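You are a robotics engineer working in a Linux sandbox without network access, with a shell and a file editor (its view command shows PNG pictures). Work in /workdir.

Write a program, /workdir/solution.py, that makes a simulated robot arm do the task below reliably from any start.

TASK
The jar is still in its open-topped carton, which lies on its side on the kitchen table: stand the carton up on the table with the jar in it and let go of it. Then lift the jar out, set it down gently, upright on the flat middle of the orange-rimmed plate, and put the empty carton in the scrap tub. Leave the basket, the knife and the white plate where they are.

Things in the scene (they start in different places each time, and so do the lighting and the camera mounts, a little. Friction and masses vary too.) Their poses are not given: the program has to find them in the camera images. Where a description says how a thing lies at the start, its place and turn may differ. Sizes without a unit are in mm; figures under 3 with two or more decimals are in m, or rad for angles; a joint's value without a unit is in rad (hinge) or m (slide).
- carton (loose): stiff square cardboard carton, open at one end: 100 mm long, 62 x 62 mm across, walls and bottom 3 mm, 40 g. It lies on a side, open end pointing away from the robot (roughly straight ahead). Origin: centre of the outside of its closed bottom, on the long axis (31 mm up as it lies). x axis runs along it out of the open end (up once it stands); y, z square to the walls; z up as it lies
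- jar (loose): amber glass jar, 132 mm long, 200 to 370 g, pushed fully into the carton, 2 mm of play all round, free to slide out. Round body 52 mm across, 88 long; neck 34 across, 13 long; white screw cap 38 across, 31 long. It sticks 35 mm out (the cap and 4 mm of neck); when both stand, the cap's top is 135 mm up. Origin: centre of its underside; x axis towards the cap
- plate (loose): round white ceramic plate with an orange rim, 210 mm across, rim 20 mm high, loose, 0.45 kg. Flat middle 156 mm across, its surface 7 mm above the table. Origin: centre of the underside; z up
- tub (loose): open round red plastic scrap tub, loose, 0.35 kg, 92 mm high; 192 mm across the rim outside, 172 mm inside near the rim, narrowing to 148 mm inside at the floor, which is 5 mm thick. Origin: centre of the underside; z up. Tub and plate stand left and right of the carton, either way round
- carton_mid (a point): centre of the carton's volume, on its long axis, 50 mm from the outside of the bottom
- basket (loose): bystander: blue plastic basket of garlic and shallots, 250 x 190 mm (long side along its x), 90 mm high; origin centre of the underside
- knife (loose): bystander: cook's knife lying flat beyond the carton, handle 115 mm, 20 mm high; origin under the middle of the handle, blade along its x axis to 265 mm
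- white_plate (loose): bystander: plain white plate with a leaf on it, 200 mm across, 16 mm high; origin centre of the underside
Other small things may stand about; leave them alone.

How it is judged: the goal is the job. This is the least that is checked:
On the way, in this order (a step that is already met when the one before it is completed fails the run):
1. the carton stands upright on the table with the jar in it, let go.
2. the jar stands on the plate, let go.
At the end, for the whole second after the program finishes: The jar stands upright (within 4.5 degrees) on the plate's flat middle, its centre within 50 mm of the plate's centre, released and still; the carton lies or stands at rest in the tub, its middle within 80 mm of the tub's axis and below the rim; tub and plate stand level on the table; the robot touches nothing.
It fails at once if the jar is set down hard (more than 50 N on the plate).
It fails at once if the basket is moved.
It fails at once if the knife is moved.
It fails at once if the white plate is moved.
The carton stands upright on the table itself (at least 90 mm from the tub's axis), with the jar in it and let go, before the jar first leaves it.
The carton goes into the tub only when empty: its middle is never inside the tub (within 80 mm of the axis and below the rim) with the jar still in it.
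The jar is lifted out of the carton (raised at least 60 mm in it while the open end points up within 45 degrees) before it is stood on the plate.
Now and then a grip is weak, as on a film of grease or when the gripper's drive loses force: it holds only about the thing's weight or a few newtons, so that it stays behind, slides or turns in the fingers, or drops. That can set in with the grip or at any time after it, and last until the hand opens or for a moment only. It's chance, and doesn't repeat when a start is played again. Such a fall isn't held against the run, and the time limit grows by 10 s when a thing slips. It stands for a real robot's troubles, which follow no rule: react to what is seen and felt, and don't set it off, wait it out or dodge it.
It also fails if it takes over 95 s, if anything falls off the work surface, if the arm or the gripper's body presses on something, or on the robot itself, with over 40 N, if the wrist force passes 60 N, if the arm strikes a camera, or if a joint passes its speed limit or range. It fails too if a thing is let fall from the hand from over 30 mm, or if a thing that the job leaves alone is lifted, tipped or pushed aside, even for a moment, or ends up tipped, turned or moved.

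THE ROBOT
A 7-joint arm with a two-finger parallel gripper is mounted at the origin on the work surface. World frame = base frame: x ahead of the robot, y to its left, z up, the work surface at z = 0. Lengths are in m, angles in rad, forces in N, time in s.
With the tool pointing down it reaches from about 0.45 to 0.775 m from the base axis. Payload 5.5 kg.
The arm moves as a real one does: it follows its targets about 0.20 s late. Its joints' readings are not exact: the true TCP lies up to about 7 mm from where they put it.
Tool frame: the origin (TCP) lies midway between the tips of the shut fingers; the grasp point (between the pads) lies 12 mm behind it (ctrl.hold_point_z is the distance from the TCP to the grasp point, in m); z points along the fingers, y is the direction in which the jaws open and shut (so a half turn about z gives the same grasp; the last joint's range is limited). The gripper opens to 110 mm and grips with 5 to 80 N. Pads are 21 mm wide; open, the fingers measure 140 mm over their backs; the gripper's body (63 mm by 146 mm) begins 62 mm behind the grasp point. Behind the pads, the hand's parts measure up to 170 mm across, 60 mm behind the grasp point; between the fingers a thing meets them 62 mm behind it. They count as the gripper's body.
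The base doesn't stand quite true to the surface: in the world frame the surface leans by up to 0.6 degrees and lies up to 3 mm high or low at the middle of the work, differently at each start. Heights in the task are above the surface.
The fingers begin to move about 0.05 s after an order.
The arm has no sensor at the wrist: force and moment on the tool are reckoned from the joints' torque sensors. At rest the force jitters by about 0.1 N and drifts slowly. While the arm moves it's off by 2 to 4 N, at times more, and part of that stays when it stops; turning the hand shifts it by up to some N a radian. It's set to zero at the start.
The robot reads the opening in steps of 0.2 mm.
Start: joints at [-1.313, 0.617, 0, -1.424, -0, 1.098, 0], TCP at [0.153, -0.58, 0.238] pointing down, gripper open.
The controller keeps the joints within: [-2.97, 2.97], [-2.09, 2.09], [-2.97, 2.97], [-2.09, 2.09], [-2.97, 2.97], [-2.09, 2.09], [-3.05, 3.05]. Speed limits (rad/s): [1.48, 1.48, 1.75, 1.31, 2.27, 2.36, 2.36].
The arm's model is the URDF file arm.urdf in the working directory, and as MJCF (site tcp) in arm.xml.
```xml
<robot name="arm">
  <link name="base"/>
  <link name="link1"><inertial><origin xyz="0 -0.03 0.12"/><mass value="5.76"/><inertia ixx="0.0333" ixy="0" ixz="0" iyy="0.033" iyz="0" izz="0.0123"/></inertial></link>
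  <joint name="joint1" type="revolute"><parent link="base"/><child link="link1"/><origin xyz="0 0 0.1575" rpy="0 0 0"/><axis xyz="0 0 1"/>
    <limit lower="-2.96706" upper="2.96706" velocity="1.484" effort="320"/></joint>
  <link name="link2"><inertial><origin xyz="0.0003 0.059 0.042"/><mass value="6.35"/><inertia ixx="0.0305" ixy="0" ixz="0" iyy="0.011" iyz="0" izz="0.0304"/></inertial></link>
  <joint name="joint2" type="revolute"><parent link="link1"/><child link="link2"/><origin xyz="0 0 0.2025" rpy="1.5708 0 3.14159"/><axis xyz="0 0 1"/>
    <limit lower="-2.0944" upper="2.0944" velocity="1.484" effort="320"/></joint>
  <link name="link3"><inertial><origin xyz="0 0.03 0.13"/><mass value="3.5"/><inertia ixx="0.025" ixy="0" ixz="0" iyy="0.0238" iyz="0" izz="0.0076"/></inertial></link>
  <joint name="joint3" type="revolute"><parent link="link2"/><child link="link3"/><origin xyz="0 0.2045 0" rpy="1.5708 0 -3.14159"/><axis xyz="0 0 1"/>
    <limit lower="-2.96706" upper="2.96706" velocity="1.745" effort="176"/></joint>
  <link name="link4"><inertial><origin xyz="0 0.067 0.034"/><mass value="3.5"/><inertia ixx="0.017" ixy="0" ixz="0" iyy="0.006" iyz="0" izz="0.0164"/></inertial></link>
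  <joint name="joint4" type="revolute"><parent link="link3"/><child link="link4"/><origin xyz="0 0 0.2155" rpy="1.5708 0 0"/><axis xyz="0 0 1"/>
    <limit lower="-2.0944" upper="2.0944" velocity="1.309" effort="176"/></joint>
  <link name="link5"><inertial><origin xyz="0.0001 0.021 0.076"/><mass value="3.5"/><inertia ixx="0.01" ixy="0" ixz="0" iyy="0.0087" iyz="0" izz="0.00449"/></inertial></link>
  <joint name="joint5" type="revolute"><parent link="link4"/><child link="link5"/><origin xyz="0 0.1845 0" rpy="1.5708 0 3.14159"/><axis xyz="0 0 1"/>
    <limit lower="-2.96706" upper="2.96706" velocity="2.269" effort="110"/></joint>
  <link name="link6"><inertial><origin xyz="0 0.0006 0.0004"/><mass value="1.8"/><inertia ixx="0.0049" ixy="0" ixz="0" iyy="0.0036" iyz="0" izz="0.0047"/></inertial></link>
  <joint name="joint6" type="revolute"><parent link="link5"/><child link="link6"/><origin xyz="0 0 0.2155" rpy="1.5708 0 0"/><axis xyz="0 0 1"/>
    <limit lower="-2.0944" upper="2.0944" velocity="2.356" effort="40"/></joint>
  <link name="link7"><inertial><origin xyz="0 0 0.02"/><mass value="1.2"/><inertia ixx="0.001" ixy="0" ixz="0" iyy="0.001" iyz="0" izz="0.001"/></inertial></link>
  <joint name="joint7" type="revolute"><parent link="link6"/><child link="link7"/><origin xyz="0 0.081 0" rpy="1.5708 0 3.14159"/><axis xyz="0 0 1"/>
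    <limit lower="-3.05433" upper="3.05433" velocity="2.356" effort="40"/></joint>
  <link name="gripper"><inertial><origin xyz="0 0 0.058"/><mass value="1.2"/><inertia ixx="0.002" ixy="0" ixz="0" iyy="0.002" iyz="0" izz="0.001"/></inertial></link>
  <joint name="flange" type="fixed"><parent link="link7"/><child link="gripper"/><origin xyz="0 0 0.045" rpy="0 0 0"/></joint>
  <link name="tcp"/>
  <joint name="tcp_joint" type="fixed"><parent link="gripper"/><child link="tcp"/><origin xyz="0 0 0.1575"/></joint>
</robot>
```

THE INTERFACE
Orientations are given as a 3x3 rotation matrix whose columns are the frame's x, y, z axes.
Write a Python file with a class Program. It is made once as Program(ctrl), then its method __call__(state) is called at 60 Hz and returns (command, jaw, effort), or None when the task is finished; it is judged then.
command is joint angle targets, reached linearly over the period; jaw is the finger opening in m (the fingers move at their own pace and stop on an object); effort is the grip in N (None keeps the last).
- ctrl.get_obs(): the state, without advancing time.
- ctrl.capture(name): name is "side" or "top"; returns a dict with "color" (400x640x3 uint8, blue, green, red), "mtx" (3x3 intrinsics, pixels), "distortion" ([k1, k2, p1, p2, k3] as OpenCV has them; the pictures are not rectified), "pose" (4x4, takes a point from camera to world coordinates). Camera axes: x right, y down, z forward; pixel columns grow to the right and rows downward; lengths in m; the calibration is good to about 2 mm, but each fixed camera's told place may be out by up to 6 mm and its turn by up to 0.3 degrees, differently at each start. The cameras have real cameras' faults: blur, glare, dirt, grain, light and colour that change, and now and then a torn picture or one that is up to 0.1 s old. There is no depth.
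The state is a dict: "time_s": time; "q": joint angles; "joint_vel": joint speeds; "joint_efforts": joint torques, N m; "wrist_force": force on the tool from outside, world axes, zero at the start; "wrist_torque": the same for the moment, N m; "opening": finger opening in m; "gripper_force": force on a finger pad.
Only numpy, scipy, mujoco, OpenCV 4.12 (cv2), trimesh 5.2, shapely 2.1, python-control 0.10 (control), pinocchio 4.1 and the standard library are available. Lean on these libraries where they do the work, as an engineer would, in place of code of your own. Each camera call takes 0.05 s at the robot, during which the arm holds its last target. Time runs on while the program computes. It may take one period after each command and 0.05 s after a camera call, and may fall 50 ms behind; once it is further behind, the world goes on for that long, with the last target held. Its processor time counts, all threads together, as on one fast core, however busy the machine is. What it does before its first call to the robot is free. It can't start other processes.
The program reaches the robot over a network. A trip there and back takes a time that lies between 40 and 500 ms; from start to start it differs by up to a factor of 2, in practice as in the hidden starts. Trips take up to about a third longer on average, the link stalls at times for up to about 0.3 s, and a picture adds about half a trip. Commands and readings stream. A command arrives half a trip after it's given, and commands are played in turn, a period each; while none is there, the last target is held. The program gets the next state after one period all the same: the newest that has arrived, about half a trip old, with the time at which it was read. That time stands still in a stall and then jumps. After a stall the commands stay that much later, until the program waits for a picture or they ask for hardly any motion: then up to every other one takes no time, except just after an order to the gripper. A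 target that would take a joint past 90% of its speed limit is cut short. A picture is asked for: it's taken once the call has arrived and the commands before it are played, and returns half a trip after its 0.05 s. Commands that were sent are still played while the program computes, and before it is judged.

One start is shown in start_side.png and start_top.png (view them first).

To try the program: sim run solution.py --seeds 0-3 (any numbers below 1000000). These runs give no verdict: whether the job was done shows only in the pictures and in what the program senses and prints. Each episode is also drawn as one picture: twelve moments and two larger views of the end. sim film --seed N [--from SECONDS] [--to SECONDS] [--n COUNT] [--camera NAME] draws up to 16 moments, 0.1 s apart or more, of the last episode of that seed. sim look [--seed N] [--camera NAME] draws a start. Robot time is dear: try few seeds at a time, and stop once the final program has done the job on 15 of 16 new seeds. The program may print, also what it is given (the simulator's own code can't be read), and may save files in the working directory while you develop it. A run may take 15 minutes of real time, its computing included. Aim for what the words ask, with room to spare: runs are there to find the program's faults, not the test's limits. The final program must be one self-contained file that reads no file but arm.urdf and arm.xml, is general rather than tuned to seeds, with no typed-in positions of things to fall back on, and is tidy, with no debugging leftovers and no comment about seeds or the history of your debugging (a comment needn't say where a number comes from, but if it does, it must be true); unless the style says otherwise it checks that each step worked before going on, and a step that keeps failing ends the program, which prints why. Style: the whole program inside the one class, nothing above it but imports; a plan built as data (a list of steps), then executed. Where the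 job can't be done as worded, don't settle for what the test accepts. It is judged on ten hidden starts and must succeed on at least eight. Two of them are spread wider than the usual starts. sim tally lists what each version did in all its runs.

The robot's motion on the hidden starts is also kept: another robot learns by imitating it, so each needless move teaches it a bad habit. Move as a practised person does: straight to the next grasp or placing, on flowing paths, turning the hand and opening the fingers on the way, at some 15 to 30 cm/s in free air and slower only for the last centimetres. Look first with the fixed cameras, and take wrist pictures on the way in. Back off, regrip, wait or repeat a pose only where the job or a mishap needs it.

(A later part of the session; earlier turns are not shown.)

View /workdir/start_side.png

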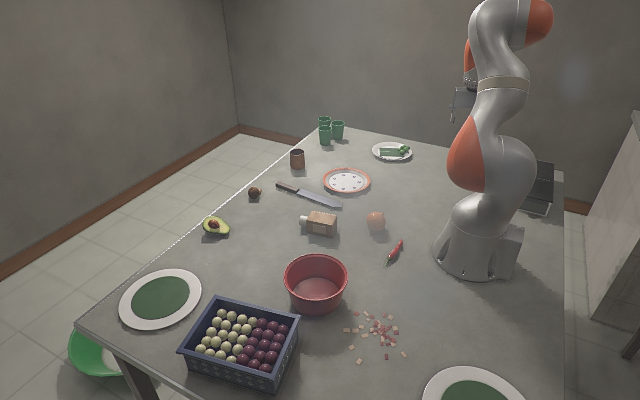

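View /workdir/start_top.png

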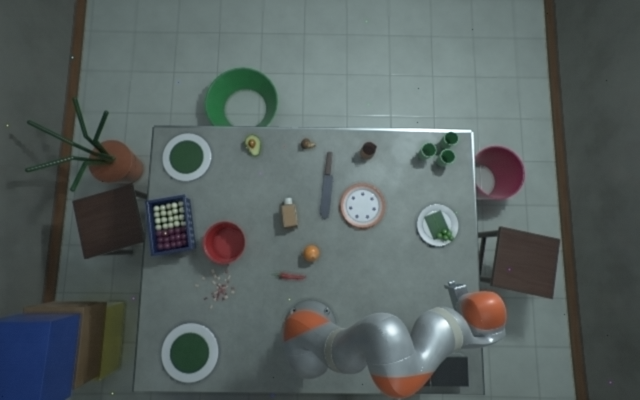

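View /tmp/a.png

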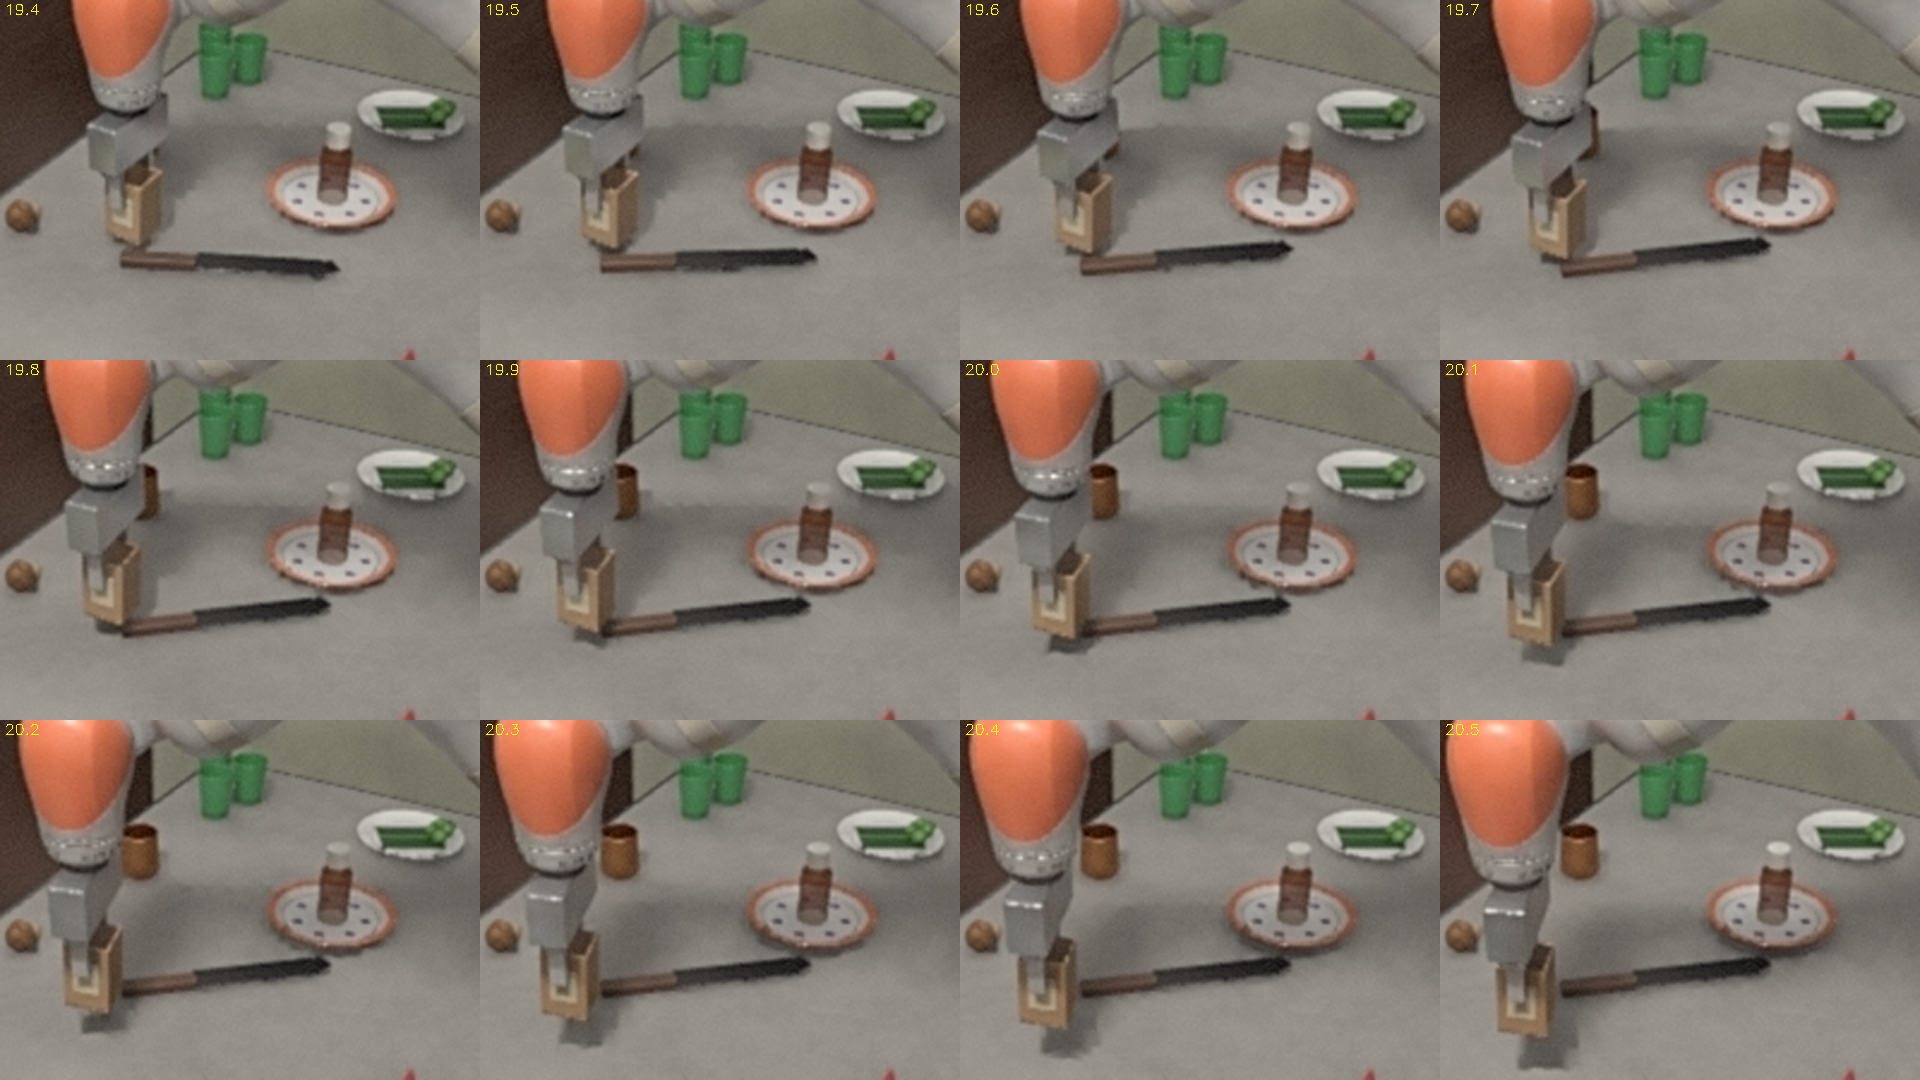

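```bash
cd /workdir && python - <<'E'
import sys;sys.path.insert(0,'dev')
from ed import R
R("KNIFE = SimpleNamespace(length=0.322, width=0.044)","KNIFE = SimpleNamespace(length=0.322, width=0.044, height=0.020)")
R('''        height = line[:, 2].copy()
''','''        height = np.maximum(line[:, 2], self.table + self.KNIFE.height + hang + 0.007)    # clear of anything flat
''')
R('''        if score < self.LEAST_SCORE:
            raise self.Mishap("the carton is not seen")
        unmoved = self._stands("carton") and self._score(self._shape("carton"), felt) > score - self.LEAST_SCORE
        return felt if unmoved else seen
''','''        if self._stands("carton") and score < max(self._score(self._shape("carton"), felt), 0) + self.LEAST_SCORE:
            return felt
        if score < self.LEAST_SCORE:
            raise self.Mishap("the carton is not seen")
        return seen
''')
E
cat > dev/lowpath.py <<'E'
# dry run of the whole nominal plan on saved starts: least height of load / fingertips while near the knife
from off import *
import shapely,os
from itertools import product
src=[dict(pickle.load(open(f,'rb'))[:2]) for f in sorted(glob.glob('data/cap_*.pkl'))]
for i,o in enumerate(src):
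    p=mk(o);p.state=dict(q=Q0,time_s=0,wrist_force=[0,0,0],opening=.11,gripper_force=0);p.q=Q0;p.pose=p._hand_pose(Q0,-1.3);p._find_at_start()
    def close(g): p.grip=g; return iter(())
    p._close=close;p._touching=lambda:False;out=[]
    def run(gen,rad=None):
        low=1
        for c in gen:
            p.state['q']=p.q
            if rad and p.knife.distance(shapely.Point(p.pose[:2]))<rad+.01: low=min(low,p.pose[2]-p.grip.height)
        if rad: out.append(round(low*1e3))
    run(p._grasp_to_turn('carton','packed carton'));run(p._turn_upright());p.pose[2]=.072;p.q=p._inverse(p.pose,p.q)[0]
    p.place['carton']=p.place['jar']=np.r_[p.pose[:2]+.011*p._unit(p.pose[3]),p.pose[3],p.UP];p.grip=None
    run(p._grasp_from_above('jar'));run(p._carry_to('jar','plate'),.026);p.grip=None
    run(p._grasp_from_above('carton'));run(p._carry_to('carton','tub'),.044);print(i,out,end='; ')
E
python dev/lowpath.py; echo; cat solution.py dev/logger.py > dev/logged.py; sim run dev/logged.py --seeds 104,106; sim tally | tail -2
```

```text
0 [1000, 74]; 1 [1000, 47]; 2 [1000, 71]; 3 [1000, 116]; 4 [1000, 87]; 5 [44, 1000]; 6 [1000, 106]; 7 [56, 1000]; 8 [42, 1000]; 9 [47, 1000]; 10 [45, 1000]; 11 [43, 1000]; 12 [1000, 73]; 13 [42, 1000]; 14 [53, 1000]; 15 [42, 1000]; 16 [42, 1000]; 17 [1000, 66]; 18 [42, 1000]; 19 [1000, 48]; 20 [54, 1000]; 21 [42, 1000]; 22 [1000, 55]; 23 [42, 1000]; 24 [57, 1000]; 25 [1000, 49]; 26 [1000, 84]; 27 [1000, 98]; 28 [1000, 49]; 29 [1000, 69]; 30 [43, 1000]; 31 [42, 1000]; 32 [1000, 88]; 33 [1000, 54]; 34 [1000, 51]; 35 [1000, 46]; 36 [1000, 67]; 37 [1000, 47]; 38 [1000, 1000]; 
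seed 104: ran (25.12 s, 0.36 s of it while the program computed)
  peaks (forces smoothed over 0.04 s; joint_speed as a share of its limit): {'wrist_N': 25.34, 'joint_speed': 0.7}
  printed:
    log 18337404748
     upright z 66.2 table 2.2 shift [ 8.7 -1.2] views 1 [0.703 0.08  0.113 1.571]
     landed jar dz 0.0
     jar agreement 0.57
     landed carton dz -2.8
     jar agreement 0.50
     tub score 31.6
    Done: the jar stands on the plate and the carton is in the tub.
      0.0:survey 0.0:grasp_to_turn 4.6:turn_upright 8.5:leave_standing 8.9:grasp_from_above 10.8:carry_to 14.9:release 15.0:check_jar_on_plate 15.0:grasp_from_above 18.0:carry_to 22.2:release 22.4:withdraw 23.4:check_carton_in_tub
seed 106: ran (25.25 s, 0.23 s of it while the program computed)
  peaks (forces smoothed over 0.04 s; joint_speed as a share of its limit): {'wrist_N': 25.6, 'joint_speed': 0.7}
  printed:
    log 18337398128
     upright z 78.4 table 3.1 shift [1.1 5.5] views 1 [ 0.687 -0.115 -0.165  1.571]
     landed jar dz -5.1
     jar agreement 0.81
     landed carton dz -0.5
     jar agreement 0.59
     tub score 50.8
    Done: the jar stands on the plate and the carton is in the tub.
      0.0:survey 0.0:grasp_to_turn 4.5:turn_upright 7.9:leave_standing 8.4:grasp_from_above 10.5:carry_to 14.8:release 15.1:check_jar_on_plate 15.1:grasp_from_above 17.9:carry_to 22.3:release 22.7:withdraw 23.6:check_carton_in_tub
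seed 104 drawn, picture: /workdir/pics/film_127_104.png
seed 106 drawn, picture: /workdir/pics/film_127_106.png
2 run
version 20, dev/logged.py: 2 runs, on seeds 104,106; peak wrist force 26 N, highest fall 0 mm, largest shift of a thing to be left alone 0 mm
The program as it stands hasn't run.
```

```bash
cd /workdir && sim run solution.py --seeds 108-111 | grep -v drawn; sim tally | tail -1
```

```text
seed 108: ran (23.29 s, 0.28 s of it while the program computed)
  peaks (forces smoothed over 0.04 s; joint_speed as a share of its limit): {'wrist_N': 22.03, 'joint_speed': 0.68}
  printed:
    Done: the jar stands on the plate and the carton is in the tub.
seed 109: ran (24.49 s, 0.21 s of it while the program computed)
  peaks (forces smoothed over 0.04 s; joint_speed as a share of its limit): {'wrist_N': 29.47, 'joint_speed': 0.7}
  printed:
    Done: the jar stands on the plate and the carton is in the tub.
seed 110: ran (23.52 s, 0.28 s of it while the program computed)
  peaks (forces smoothed over 0.04 s; joint_speed as a share of its limit): {'wrist_N': 26.75, 'joint_speed': 0.69}
  printed:
    Done: the jar stands on the plate and the carton is in the tub.
seed 111: ran (23.98 s, 0.24 s of it while the program computed)
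  peaks (forces smoothed over 0.04 s; joint_speed as a share of its limit): {'wrist_N': 18.19, 'joint_speed': 0.7}
  printed:
    Done: the jar stands on the plate and the carton is in the tub.
4 run
version 21, solution.py as it stands: 4 runs, on seeds 108-111; peak wrist force 30 N, highest fall 0 mm, largest shift of a thing to be left alone 0 mm
```

```bash
cd /workdir && sim run solution.py --seeds 112-115 | grep -v drawn; sim tally | tail -1
cat > dev/ends.py <<'E'
import sys,glob,os,cv2,numpy as np
t=[]
for s in range(int(sys.argv[1]),int(sys.argv[2])+1):
    im=cv2.imread(max(glob.glob(f'pics/film_*_{s}.png'),key=os.path.getmtime))
    a=np.hstack([im[790:1010,120:480],im[790:1040,740:1060][15:235]]);a=cv2.resize(a,None,fx=1.4,fy=1.4,interpolation=cv2.INTER_CUBIC);cv2.putText(a,str(s),(4,20),0,.7,(0,255,255),2);t.append(a)
if len(t)%2:t.append(t[0]*0)
cv2.imwrite('/tmp/a.png',np.vstack([np.hstack(t[i:i+2]) for i in range(0,len(t),2)]))
E
python dev/ends.py 108 115
```

View /tmp/a.png

```text
seed 112: ran (26.26 s, 0.29 s of it while the program computed)
  peaks (forces smoothed over 0.04 s; joint_speed as a share of its limit): {'wrist_N': 26.05, 'joint_speed': 0.69}
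  printed:
    Done: the jar stands on the plate and the carton is in the tub.
seed 113: ran (23.23 s, 0.24 s of it while the program computed)
  peaks (forces smoothed over 0.04 s; joint_speed as a share of its limit): {'wrist_N': 26.01, 'joint_speed': 0.68}
  printed:
    Done: the jar stands on the plate and the carton is in the tub.
seed 114: ran (24.97 s, 0.28 s of it while the program computed)
  peaks (forces smoothed over 0.04 s; joint_speed as a share of its limit): {'wrist_N': 21.99, 'joint_speed': 0.7}
  printed:
    Done: the jar stands on the plate and the carton is in the tub.
seed 115: ran (24.7 s, 0.29 s of it while the program computed)
  peaks (forces smoothed over 0.04 s; joint_speed as a share of its limit): {'wrist_N': 24.98, 'joint_speed': 0.69}
  printed:
    Done: the jar stands on the plate and the carton is in the tub.
4 run
version 21, solution.py as it stands: 8 runs, on seeds 108-115; peak wrist force 30 N, highest fall 0 mm, largest shift of a thing to be left alone 0 mm
```

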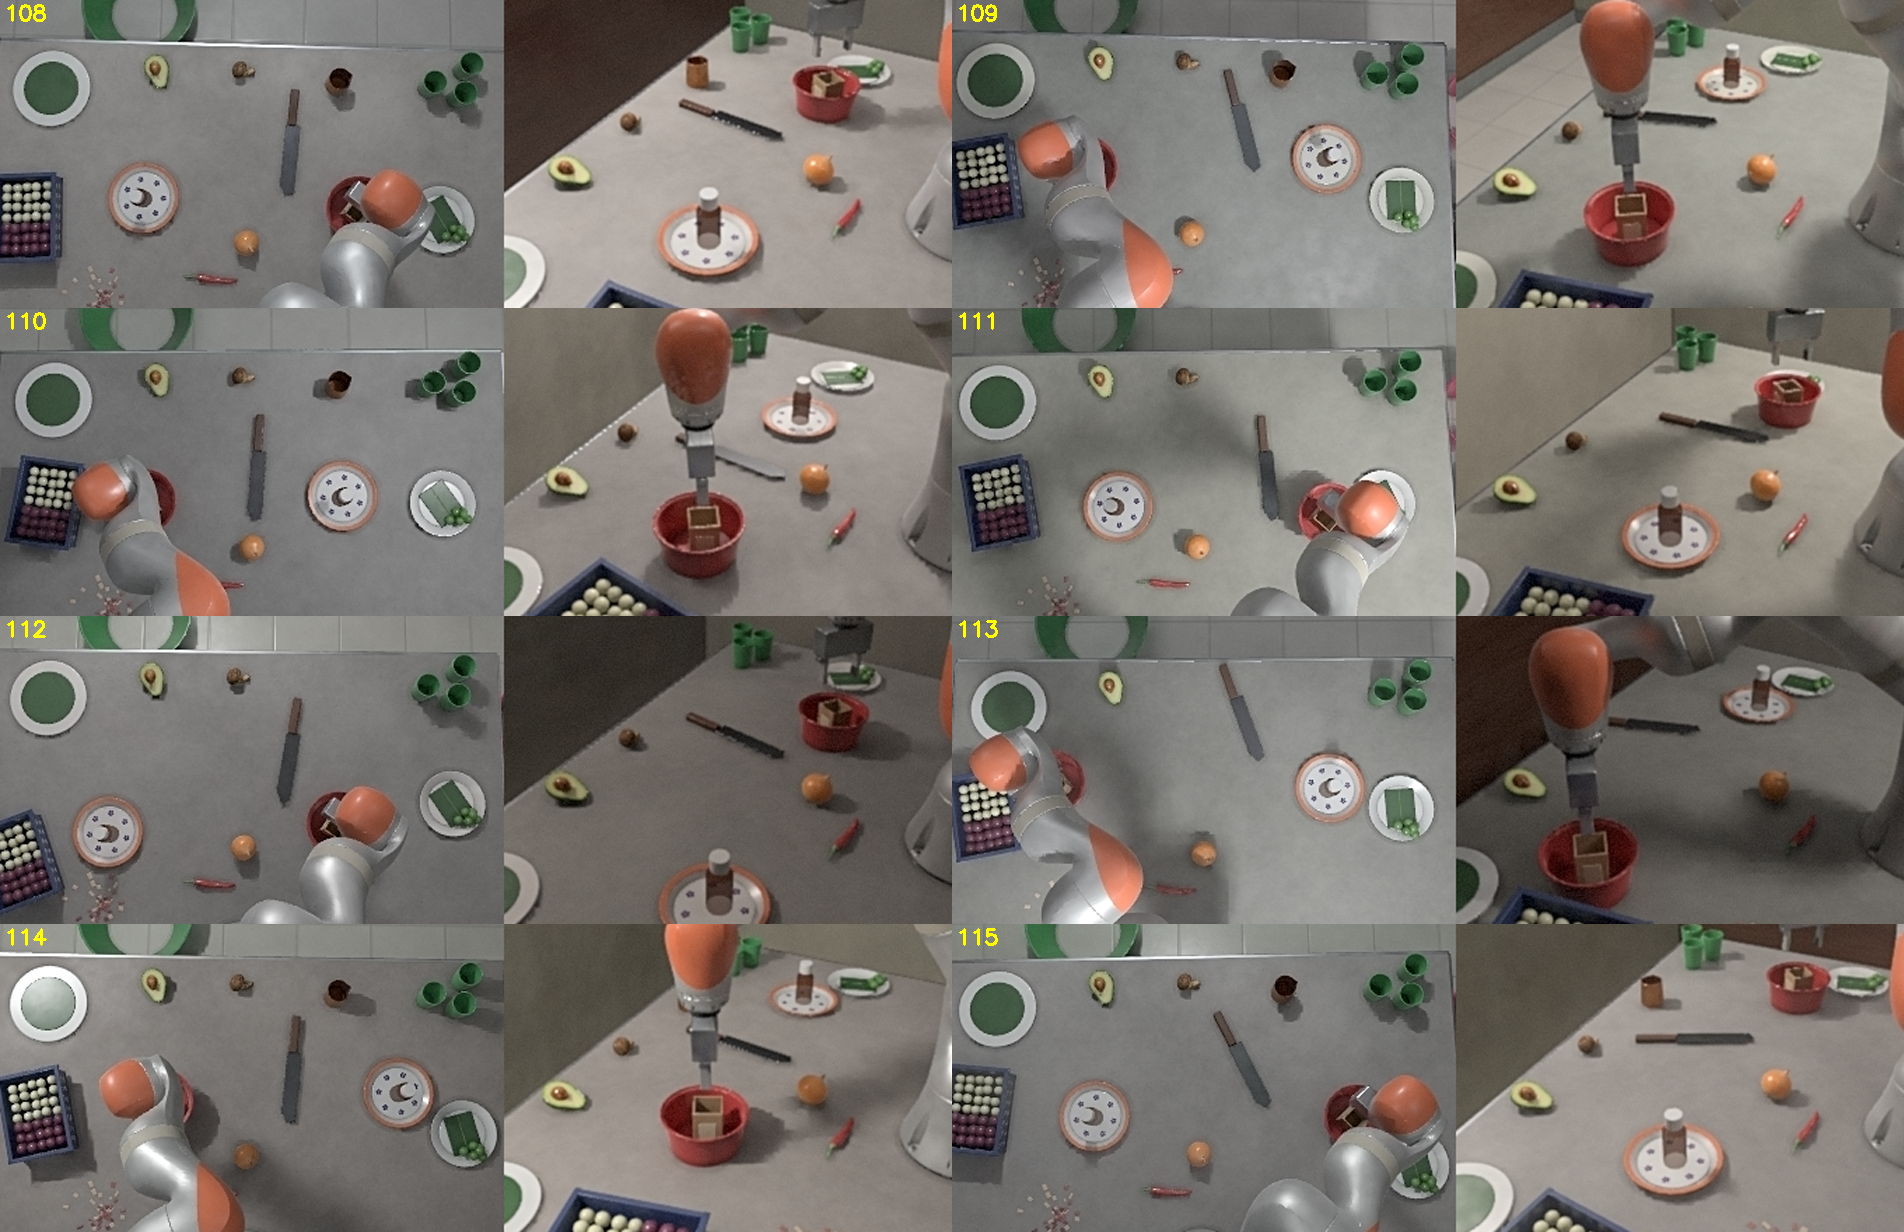

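```bash
cd /workdir && sim run solution.py --seeds 116-119 | grep -v drawn; sim tally | tail -1
```

```text
seed 116: stopped at 4.78 s: the force at the wrist passed 60 N (4.78 s, 0.33 s of it while the program computed)
  peaks (forces smoothed over 0.04 s; joint_speed as a share of its limit): {'wrist_N': 68.79, 'joint_speed': 0.34}
seed 117: ran (25.68 s, 0.27 s of it while the program computed)
  peaks (forces smoothed over 0.04 s; joint_speed as a share of its limit): {'wrist_N': 21.37, 'joint_speed': 0.69}
  printed:
    Done: the jar stands on the plate and the carton is in the tub.
seed 118: ran (25.97 s, 0.26 s of it while the program computed)
  peaks (forces smoothed over 0.04 s; joint_speed as a share of its limit): {'wrist_N': 21.23, 'joint_speed': 0.7}
  printed:
    Done: the jar stands on the plate and the carton is in the tub.
seed 119: ran (26.92 s, 0.24 s of it while the program computed)
  peaks (forces smoothed over 0.04 s; joint_speed as a share of its limit): {'wrist_N': 25.47, 'joint_speed': 0.69}
  printed:
    Done: the jar stands on the plate and the carton is in the tub.
4 run
version 21, solution.py as it stands: 12 runs, on seeds 108-119; peak wrist force 69 N, highest fall 0 mm, largest shift of a thing to be left alone 8 mm
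```

```bash
cd /workdir && ls pics/*116*; cat solution.py > dev/logged2.py; cat >> dev/logged2.py <<'E'

import pickle as _pk
_B=Program
class Program(_B):
    def _look(s,*n):
        pics={k:s.ctrl.capture(k) for k in ('top','side')}
        _pk.dump(list((k,dict(v)) for k,v in pics.items()),open('/workdir/data/cap_z116.pkl','wb')); raise StopIteration
    def __call__(s,st):
        try: s._look()
        except StopIteration: return None
E
sim film --seed 116 --from 3.5 --to 4.78 --n 4 --camera top; python dev/zoom.py 116 side 220,130,420,280 4.0 4.4; cp /tmp/a.png /tmp/z.png
```

View /tmp/z.png

```text
pics/film_116_100.png
pics/film_116_101.png
pics/film_116_102.png
pics/film_116_103.png
pics/film_139_116.png
picture: /workdir/pics/part_16_116.png
```

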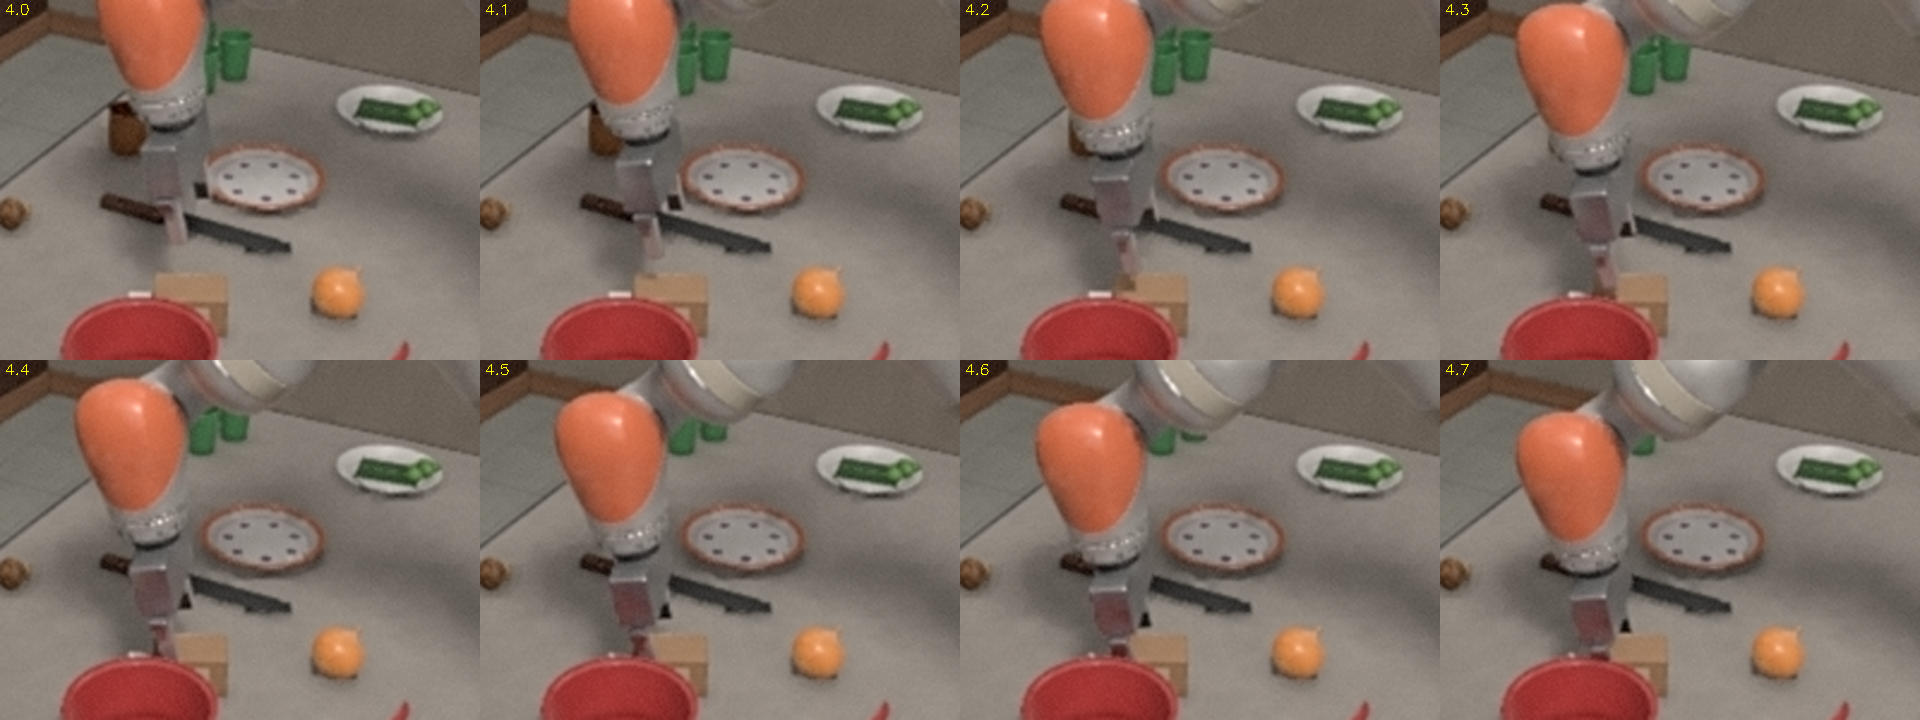

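```bash
cd /workdir && sim run dev/logged2.py --seeds 116 | head -3; cat > dev/one.py <<'E'
from off import *
o=dict(pickle.load(open('data/cap_z116.pkl','rb')));p=mk(o);bo=p._best_option
def f(options,name,grip):
    ops=list(options)
    for r,t in ops:
        print(r[-1][0],t[-1][0],p._sample(r+t) is not None)
    r=bo(ops,name,grip);print('chosen',r[0][-1][0],r[1][-1][0]);p.st=r[0][-1][0];return r
p._best_option=f
p(dict(q=Q0,time_s=0,wrist_force=[0,0,0],opening=.11));print(p.place,p.tub,p.plate,p.shift)
r=[]
for v in p.views:
    im=cv2.resize(o[v.name]['color'],None,fx=5,fy=5,interpolation=2)
    for sh,pl in (('packed carton',p.place['carton']),('tub',np.r_[p.tub,0,p.UP])):
        for _,pts in p._posed(p.shapes[sh],pl): cv2.polylines(im,[cv2.convexHull((p._project(v,pts)*5+2).astype('i4'))],True,(0,255,255))
    u=(p._project(v,np.r_[p.place['carton'][:2],0])*5).astype(int);r.append(im[u[1]-300:u[1]+300,u[0]-400:u[0]+400])
cv2.imwrite('/tmp/a.png',np.hstack(r))
E
python dev/one.py; sim look --seed 116 --camera top
```

View /tmp/a.png

View /workdir/pics/part_16_116.png

```text
seed 116: ran (1.58 s)
  peaks (forces smoothed over 0.04 s; joint_speed as a share of its limit): {'wrist_N': 0.03, 'joint_speed': 0.0}
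1 run
[ 0.535  0.118  0.042  0.329 -0.785] [0.649 0.015 0.058 0.023 0.785] True
[ 0.535  0.118  0.042  0.329 -0.4  ] [0.649 0.015 0.058 0.023 1.171] True
[ 0.535  0.118  0.042  0.329 -0.2  ] [0.649 0.015 0.058 0.023 1.18 ] False
[ 0.535  0.118  0.042  0.329 -0.785] [0.65  0.01  0.058 0.523 0.785] True
[ 0.535  0.118  0.042  0.329 -0.4  ] [0.65  0.01  0.058 0.523 1.171] True
[ 0.535  0.118  0.042  0.329 -0.2  ] [0.65  0.01  0.058 0.523 1.18 ] True
[ 0.535  0.118  0.042  0.329 -0.785] [ 0.65   0.02   0.058 -0.477  0.785] True
[ 0.535  0.118  0.042  0.329 -0.4  ] [ 0.65   0.02   0.058 -0.477  1.171] True
[ 0.535  0.118  0.042  0.329 -0.2  ] [ 0.65   0.02   0.058 -0.477  1.18 ] True
chosen [ 0.535  0.118  0.042  0.329 -0.2  ] [0.65  0.01  0.058 0.523 1.18 ]
{'carton': array([0.514, 0.111, 0.329, 0.   ]), 'jar': array([0.514, 0.111, 0.329, 0.   ])} [0.5   0.278] [ 0.57  -0.275] {'top': array([0., 0., 0.]), 'side': array([0., 0., 0.])}
picture: /workdir/pics/look_2.png
```

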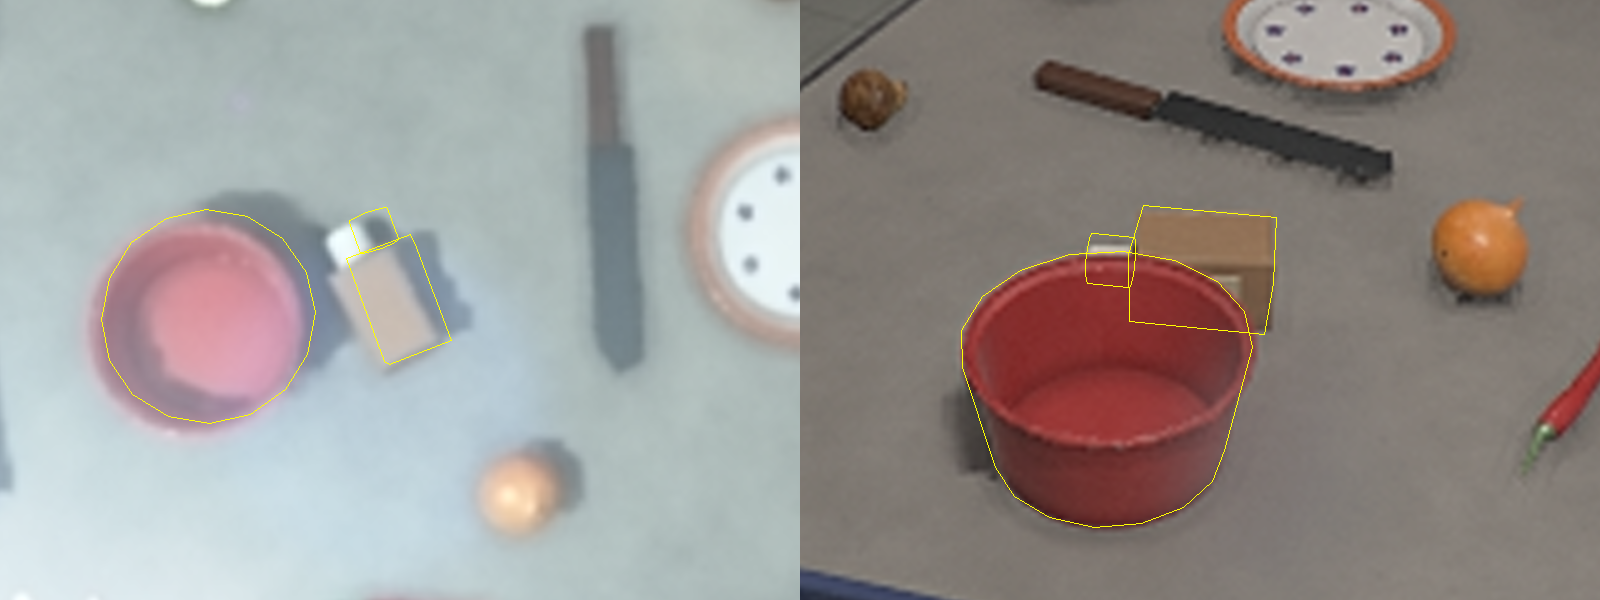

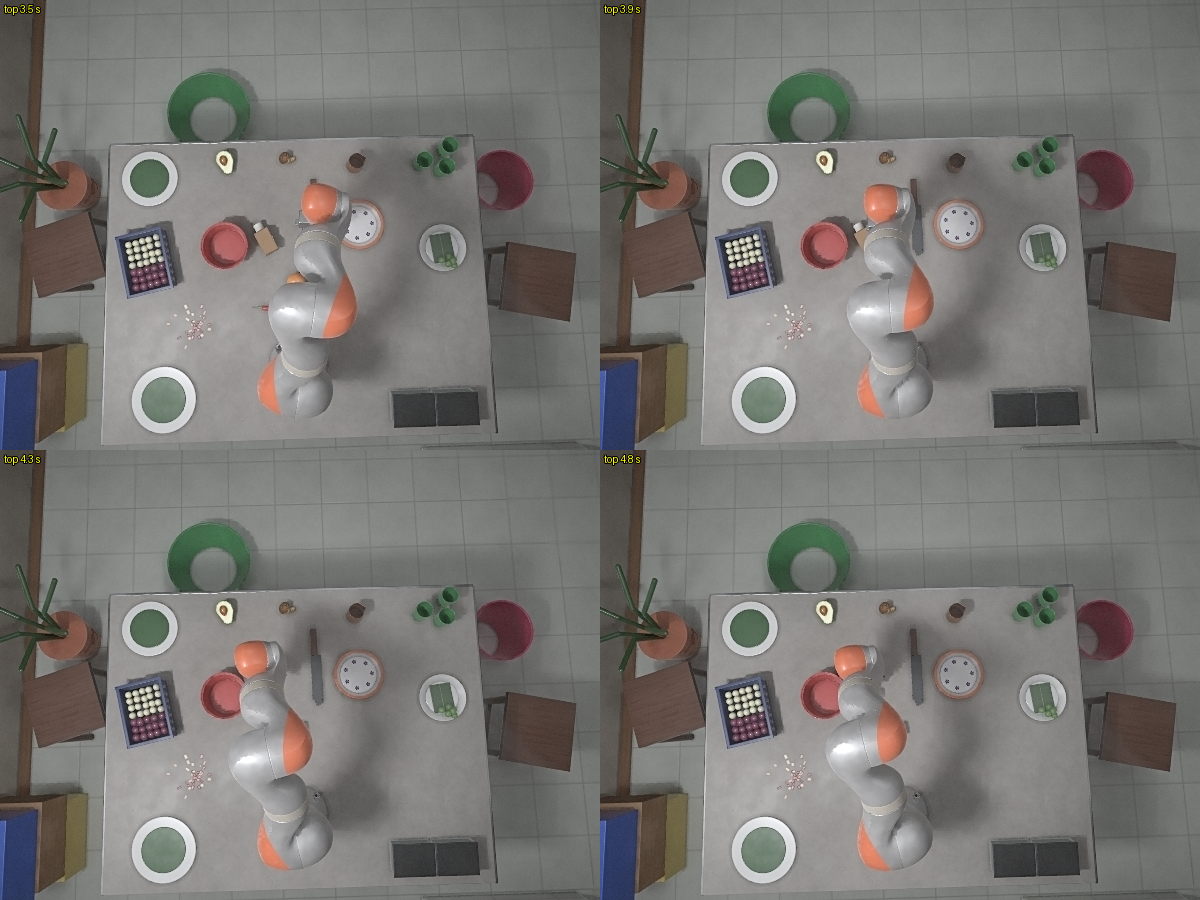

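```bash
cd /workdir && cat > dev/two.py <<'E'
from off import *
o=dict(pickle.load(open('data/cap_z116.pkl','rb')));p=mk(o);p.q=Q0;p._find_at_start();rows=[]
for v in p.views:
    u=p._project(v,np.r_[p.place['carton'][:2],0.03]).astype(int);c=lambda a:cv2.resize(a[u[1]-35:u[1]+35,u[0]-35:u[0]+35],(350,350),interpolation=0)
    g=lambda a:cv2.cvtColor((a*255).clip(0,255).astype('u1'),8);T=v.tones
    rows.append(np.hstack([c(o[v.name]['color']),c(g(T[...,0]*2+.5)),c(g(T[...,1]*3+.3)),c(g(T[...,2]*3+.3)),c(g(v.evidence[...,0]))]))
    f,s=p._fit(p.shapes['carton'],p.place['carton'],(0,1,2),[v]);print(v.name,f,s,p._agreement(p.shapes['carton'],f,[v]),p._overlap(p.shapes['carton'],f,[v]))
    if v.name=='top':
        for k in range(3): print(T[u[1]-9:u[1]+10:3,u[0]-12:u[0]+8:2,k].round(2))
cv2.imwrite('/tmp/a.png',np.vstack(rows))
E
python dev/two.py; python dev/starts.py | cut -c1-95
```

View /tmp/a.png

```text
top [0.498 0.128 0.643 0.   ] 0.0008455007214289161 0.37096135655170476 [0.003 0.007]
[[ 0.22  0.3   0.25  0.07 -0.07 -0.06 -0.16 -0.25 -0.24 -0.22]
 [-0.1   0.12  0.05  0.02  0.02  0.01 -0.04 -0.2  -0.25 -0.23]
 [-0.    0.05  0.04  0.03  0.02  0.02  0.01 -0.06 -0.23 -0.25]
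 [-0.2   0.02  0.04  0.02  0.02  0.01  0.01  0.   -0.13 -0.27]
 [-0.27 -0.13  0.02  0.02  0.02  0.01  0.01  0.   -0.02 -0.16]
 [-0.23 -0.2  -0.06  0.02  0.02  0.01  0.01  0.   -0.   -0.04]
 [-0.17 -0.08 -0.02  0.    0.02  0.01  0.01  0.01 -0.01 -0.04]]
[[ 0.02  0.03  0.04  0.05  0.06  0.06  0.03 -0.01 -0.03 -0.04]
 [ 0.02  0.06  0.08  0.1   0.11  0.11  0.08  0.03 -0.02 -0.04]
 [ 0.06  0.09  0.12  0.12  0.13  0.13  0.11  0.07  0.01 -0.03]
 [ 0.03  0.09  0.11  0.13  0.13  0.13  0.13  0.1   0.06  0.  ]
 [-0.01  0.05  0.1   0.12  0.13  0.14  0.13  0.13  0.1   0.06]
 [-0.03  0.01  0.06  0.1   0.13  0.14  0.14  0.14  0.13  0.1 ]
 [-0.03 -0.01  0.03  0.07  0.11  0.13  0.14  0.13  0.12  0.09]]
[[-0.02 -0.01 -0.    0.   -0.   -0.01 -0.03 -0.06 -0.08 -0.07]
 [-0.04 -0.    0.02  0.03  0.04  0.03  0.   -0.04 -0.08 -0.09]
 [-0.03  0.01  0.04  0.05  0.06  0.05  0.03 -0.   -0.06 -0.09]
 [-0.05  0.01  0.05  0.07  0.07  0.07  0.06  0.04 -0.01 -0.06]
 [-0.08 -0.01  0.04  0.07  0.08  0.09  0.09  0.07  0.04 -0.  ]
 [-0.07 -0.03  0.03  0.07  0.09  0.09  0.09  0.09  0.07  0.04]
 [-0.05 -0.03  0.01  0.04  0.07  0.09  0.09  0.08  0.06  0.04]]
side [0.514 0.111 0.49  0.   ] 0.0034704311043518366 0.9023790400208966 [0.005 0.005]
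0 0.32 [ 0.499 -0.022]   16 agr [0.86 0.86] ring 1.71/0.91 d [ 0. -8.] end [0.644 0.064] 0.00 0
1 0.33 [ 0.563 -0.101]    6 agr [0.82 0.83] ring 1.71/0.62 d [2. 3.] end [ 0.639 -0.118] 0.00 0
2 0.30 [0.575 0.003]    4 agr [0.94 0.93] ring 1.53/0.58 d [3. 9.] end [0.649 0.044] 0.00 0.99 
3 0.33 [ 0.484 -0.129]  -23 agr [0.85 0.87] ring 1.75/0.57 d [-9.  8.] end [ 0.634 -0.133] -0.0
4 0.33 [0.575 0.088]   -2 agr [0.89 0.79] ring 1.61/0.56 d [4. 3.] end [0.62  0.197] 0.00 1.02 
5 0.33 [ 0.58  -0.094]  -22 agr [0.92 0.88] ring 1.59/0.64 d [2. 8.] end [ 0.644 -0.079] 0.00 1
6 0.30 [0.477 0.065]    7 agr [0.93 0.88] ring 1.66/0.56 d [ 6. -2.] end [0.62  0.197] 0.00 0.7
7 0.35 [ 0.559 -0.042]  -27 agr [0.92 0.9 ] ring 1.74/0.58 d [8. 5.] end [ 0.644 -0.064] 0.00 0
8 0.36 [0.51  0.017]   16 agr [0.87 0.85] ring 1.73/0.75 d [-9. 24.] end [0.639 0.103] 0.00 0.7
9 0.34 [ 0.463 -0.161]   -4 agr [0.09 0.62] ring 1.51/0.67 d [0. 0.] end [ 0.639 -0.108] -0.00 
10 0.32 [0.48  0.023]   -1 agr [0.86 0.84] ring 1.71/0.54 d [-0.  9.] end [0.639 0.103] 0.00 0.
11 0.33 [0.515 0.109]  -22 agr [0.82 0.76] ring 1.62/0.54 d [ 4. -7.] end [0.649 0.03 ] 0.00 0.
12 0.33 [0.549 0.081]   -0 agr [0.73 0.88] ring 1.74/0.53 d [-7. -4.] end [0.634 0.133] 0.00 0.
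13 0.50 [0.592 0.114]   43 agr [0.82 0.78] ring 1.73/0.54 d [10. -8.] end [0.644 0.084] 0.00 1.
14 0.31 [ 0.456 -0.046]  -53 agr [0.88 0.79] ring 1.69/0.99 d [-3.  1.] end [ 0.649 -0.054] -0.
15 0.31 [ 0.579 -0.133]   11 agr [0.89 0.87] ring 1.62/0.61 d [ 14. -10.] end [0.694 0.015] -0.
16 0.33 [ 0.651 -0.019]  -19 agr [0.91 0.88] ring 1.68/0.54 d [ 14. -18.] end [ 0.664 -0.005] 0
17 0.35 [0.462 0.1  ]  -12 agr [0.81 0.76] ring 1.74/0.77 d [-3.  4.] end [ 0.649 -0.015] 0.00 
18 0.32 [0.499 0.075]  -20 agr [0.9  0.88] ring 1.61/0.51 d [  8. -12.] end [ 0.649 -0.015] 0.0
19 0.32 [0.509 0.034]   16 agr [0.88 0.83] ring 1.71/0.57 d [10. -0.] end [ 0.649 -0.034] 0.00 
20 0.31 [ 0.577 -0.003]  -21 agr [0.86 0.71] ring 1.74/0.56 d [-10.  -2.] end [ 0.649 -0.01 ] 0
21 0.30 [0.624 0.025]    1 agr [0.92 0.9 ] ring 1.68/0.56 d [-1.  2.] end [0.649 0.005] 0.00 1.
22 0.28 [ 0.528 -0.001]  -15 agr [0.76 0.88] ring 1.61/0.58 d [-5.  5.] end [0.649 0.005] 0.00 
23 0.28 [ 0.504 -0.059]   15 agr [0.93 0.88] ring 1.70/0.55 d [ 13. -13.] end [ 0.649 -0.03 ] -
24 0.31 [ 0.514 -0.018]   13 agr [0.85 0.85] ring 1.71/0.47 d [ 7. -3.] end [ 0.649 -0.044] 0.0
25 0.33 [ 0.576 -0.095]   -3 agr [0.9  0.86] ring 1.57/0.61 d [-8.  5.] end [ 0.639 -0.103] 0.0
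26 0.33 [ 0.47  -0.117]    5 agr [0.81 0.86] ring 1.69/0.56 d [12.  3.] end [ 0.649 -0.034] 0.0
27 0.34 [0.52  0.132]  -18 agr [0.92 0.44] ring 1.43/0.56 d [0. 0.] end [0.629 0.152] -0.00 0.7
28 0.32 [ 0.522 -0.09 ]  -11 agr [0.9  0.74] ring 1.67/0.58 d [ 2. 11.] end [ 0.634 -0.133] -0.
29 0.34 [0.564 0.112]   35 agr [0.82 0.8 ] ring 1.66/0.58 d [-6. -7.] end [0.644 0.079] -0.00 0
30 0.44 [0.552 0.09 ]   23 agr [0.93 0.77] ring 1.65/0.53 d [14. -4.] end [0.649 0.015] 0.00 1.
31 0.33 [0.451 0.072]  -28 agr [0.79 0.94] ring 1.65/0.68 d [  6. -10.] end [0.644 0.064] 0.00 
32 0.33 [0.568 0.072]  -20 agr [0.81 0.77] ring 1.79/0.56 d [-5.  6.] end [0.629 0.157] 0.00 0.
33 0.35 [ 0.528 -0.071]   24 agr [0.91 0.86] ring 1.75/0.53 d [-6.  6.] end [ 0.644 -0.074] 0.0
34 0.32 [0.481 0.018]   10 agr [0.87 0.49] ring 1.72/0.52 d [0. 0.] end [ 0.649 -0.049] 0.00 0.
35 0.32 [0.507 0.06 ]   29 agr [0.85 0.89] ring 1.70/0.61 d [10. -5.] end [0.649 0.02 ] 0.00 0.
36 0.34 [0.596 0.002]  -18 agr [0.86 0.89] ring 1.58/0.58 d [ 2. -1.] end [0.649 0.02 ] 0.00 1.
37 0.30 [ 0.574 -0.029]   31 agr [0.91 0.76] ring 1.66/0.53 d [-1. -1.] end [ 0.674 -0.02 ] -0.
38 0.29 [ 0.585 -0.111]  -35 agr [0.78 0.42] ring 1.67/0.56 d [0. 0.] end [ 0.634 -0.133] -0.00
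39 0.39 [0.514 0.111]   19 agr [0.29 0.89] ring 1.62/0.75 d [ 0. -0.] end [0.65 0.01] 0.51 1.18
```

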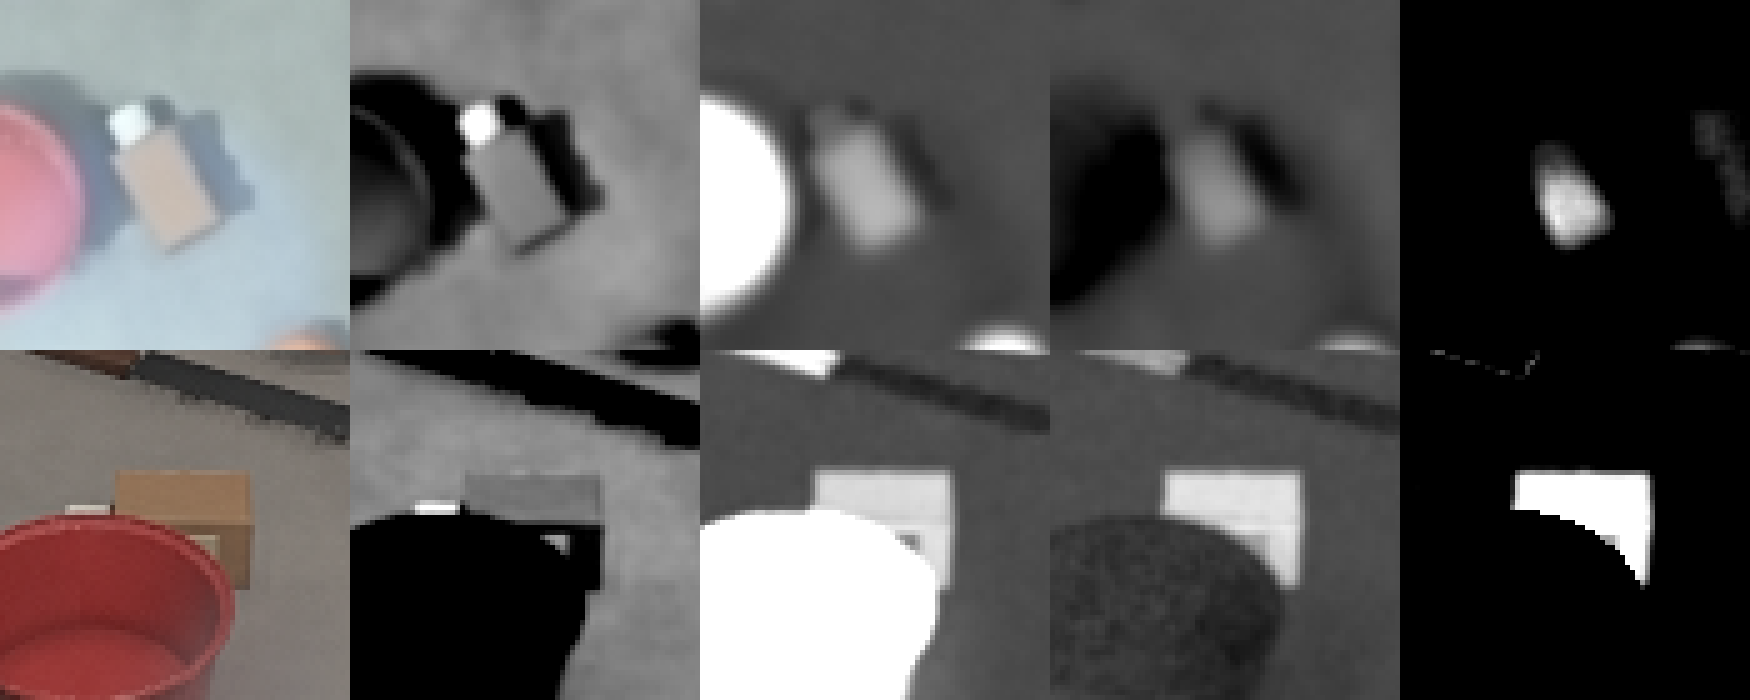

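```bash
cd /workdir && cat > dev/moved.py <<'E'
import sys,subprocess,cv2,numpy as np
t=[]
for s in sys.argv[1:]:
    f=subprocess.run(f'sim film --seed {s} --n 4 --camera top',shell=True,capture_output=True,text=True).stdout.split()[-1]
    im=cv2.imread(f).astype('f4').mean(2);g=lambda a:(lambda a:a-cv2.GaussianBlur(a,(0,0),6))(np.log(a+10))
    fr=[g(im[k//2*450:,k%2*600:][140:330,100:490]) for k in range(4)]
    t.append(np.hstack([cv2.resize(((fr[k]-fr[0])*300+128).clip(0,255).astype('u1'),None,fx=1.6,fy=1.6) for k in (1,2,3)]))
cv2.imwrite('/tmp/a.png',np.vstack(t))
E
python dev/moved.py 117 118 119
```

View /tmp/a.png

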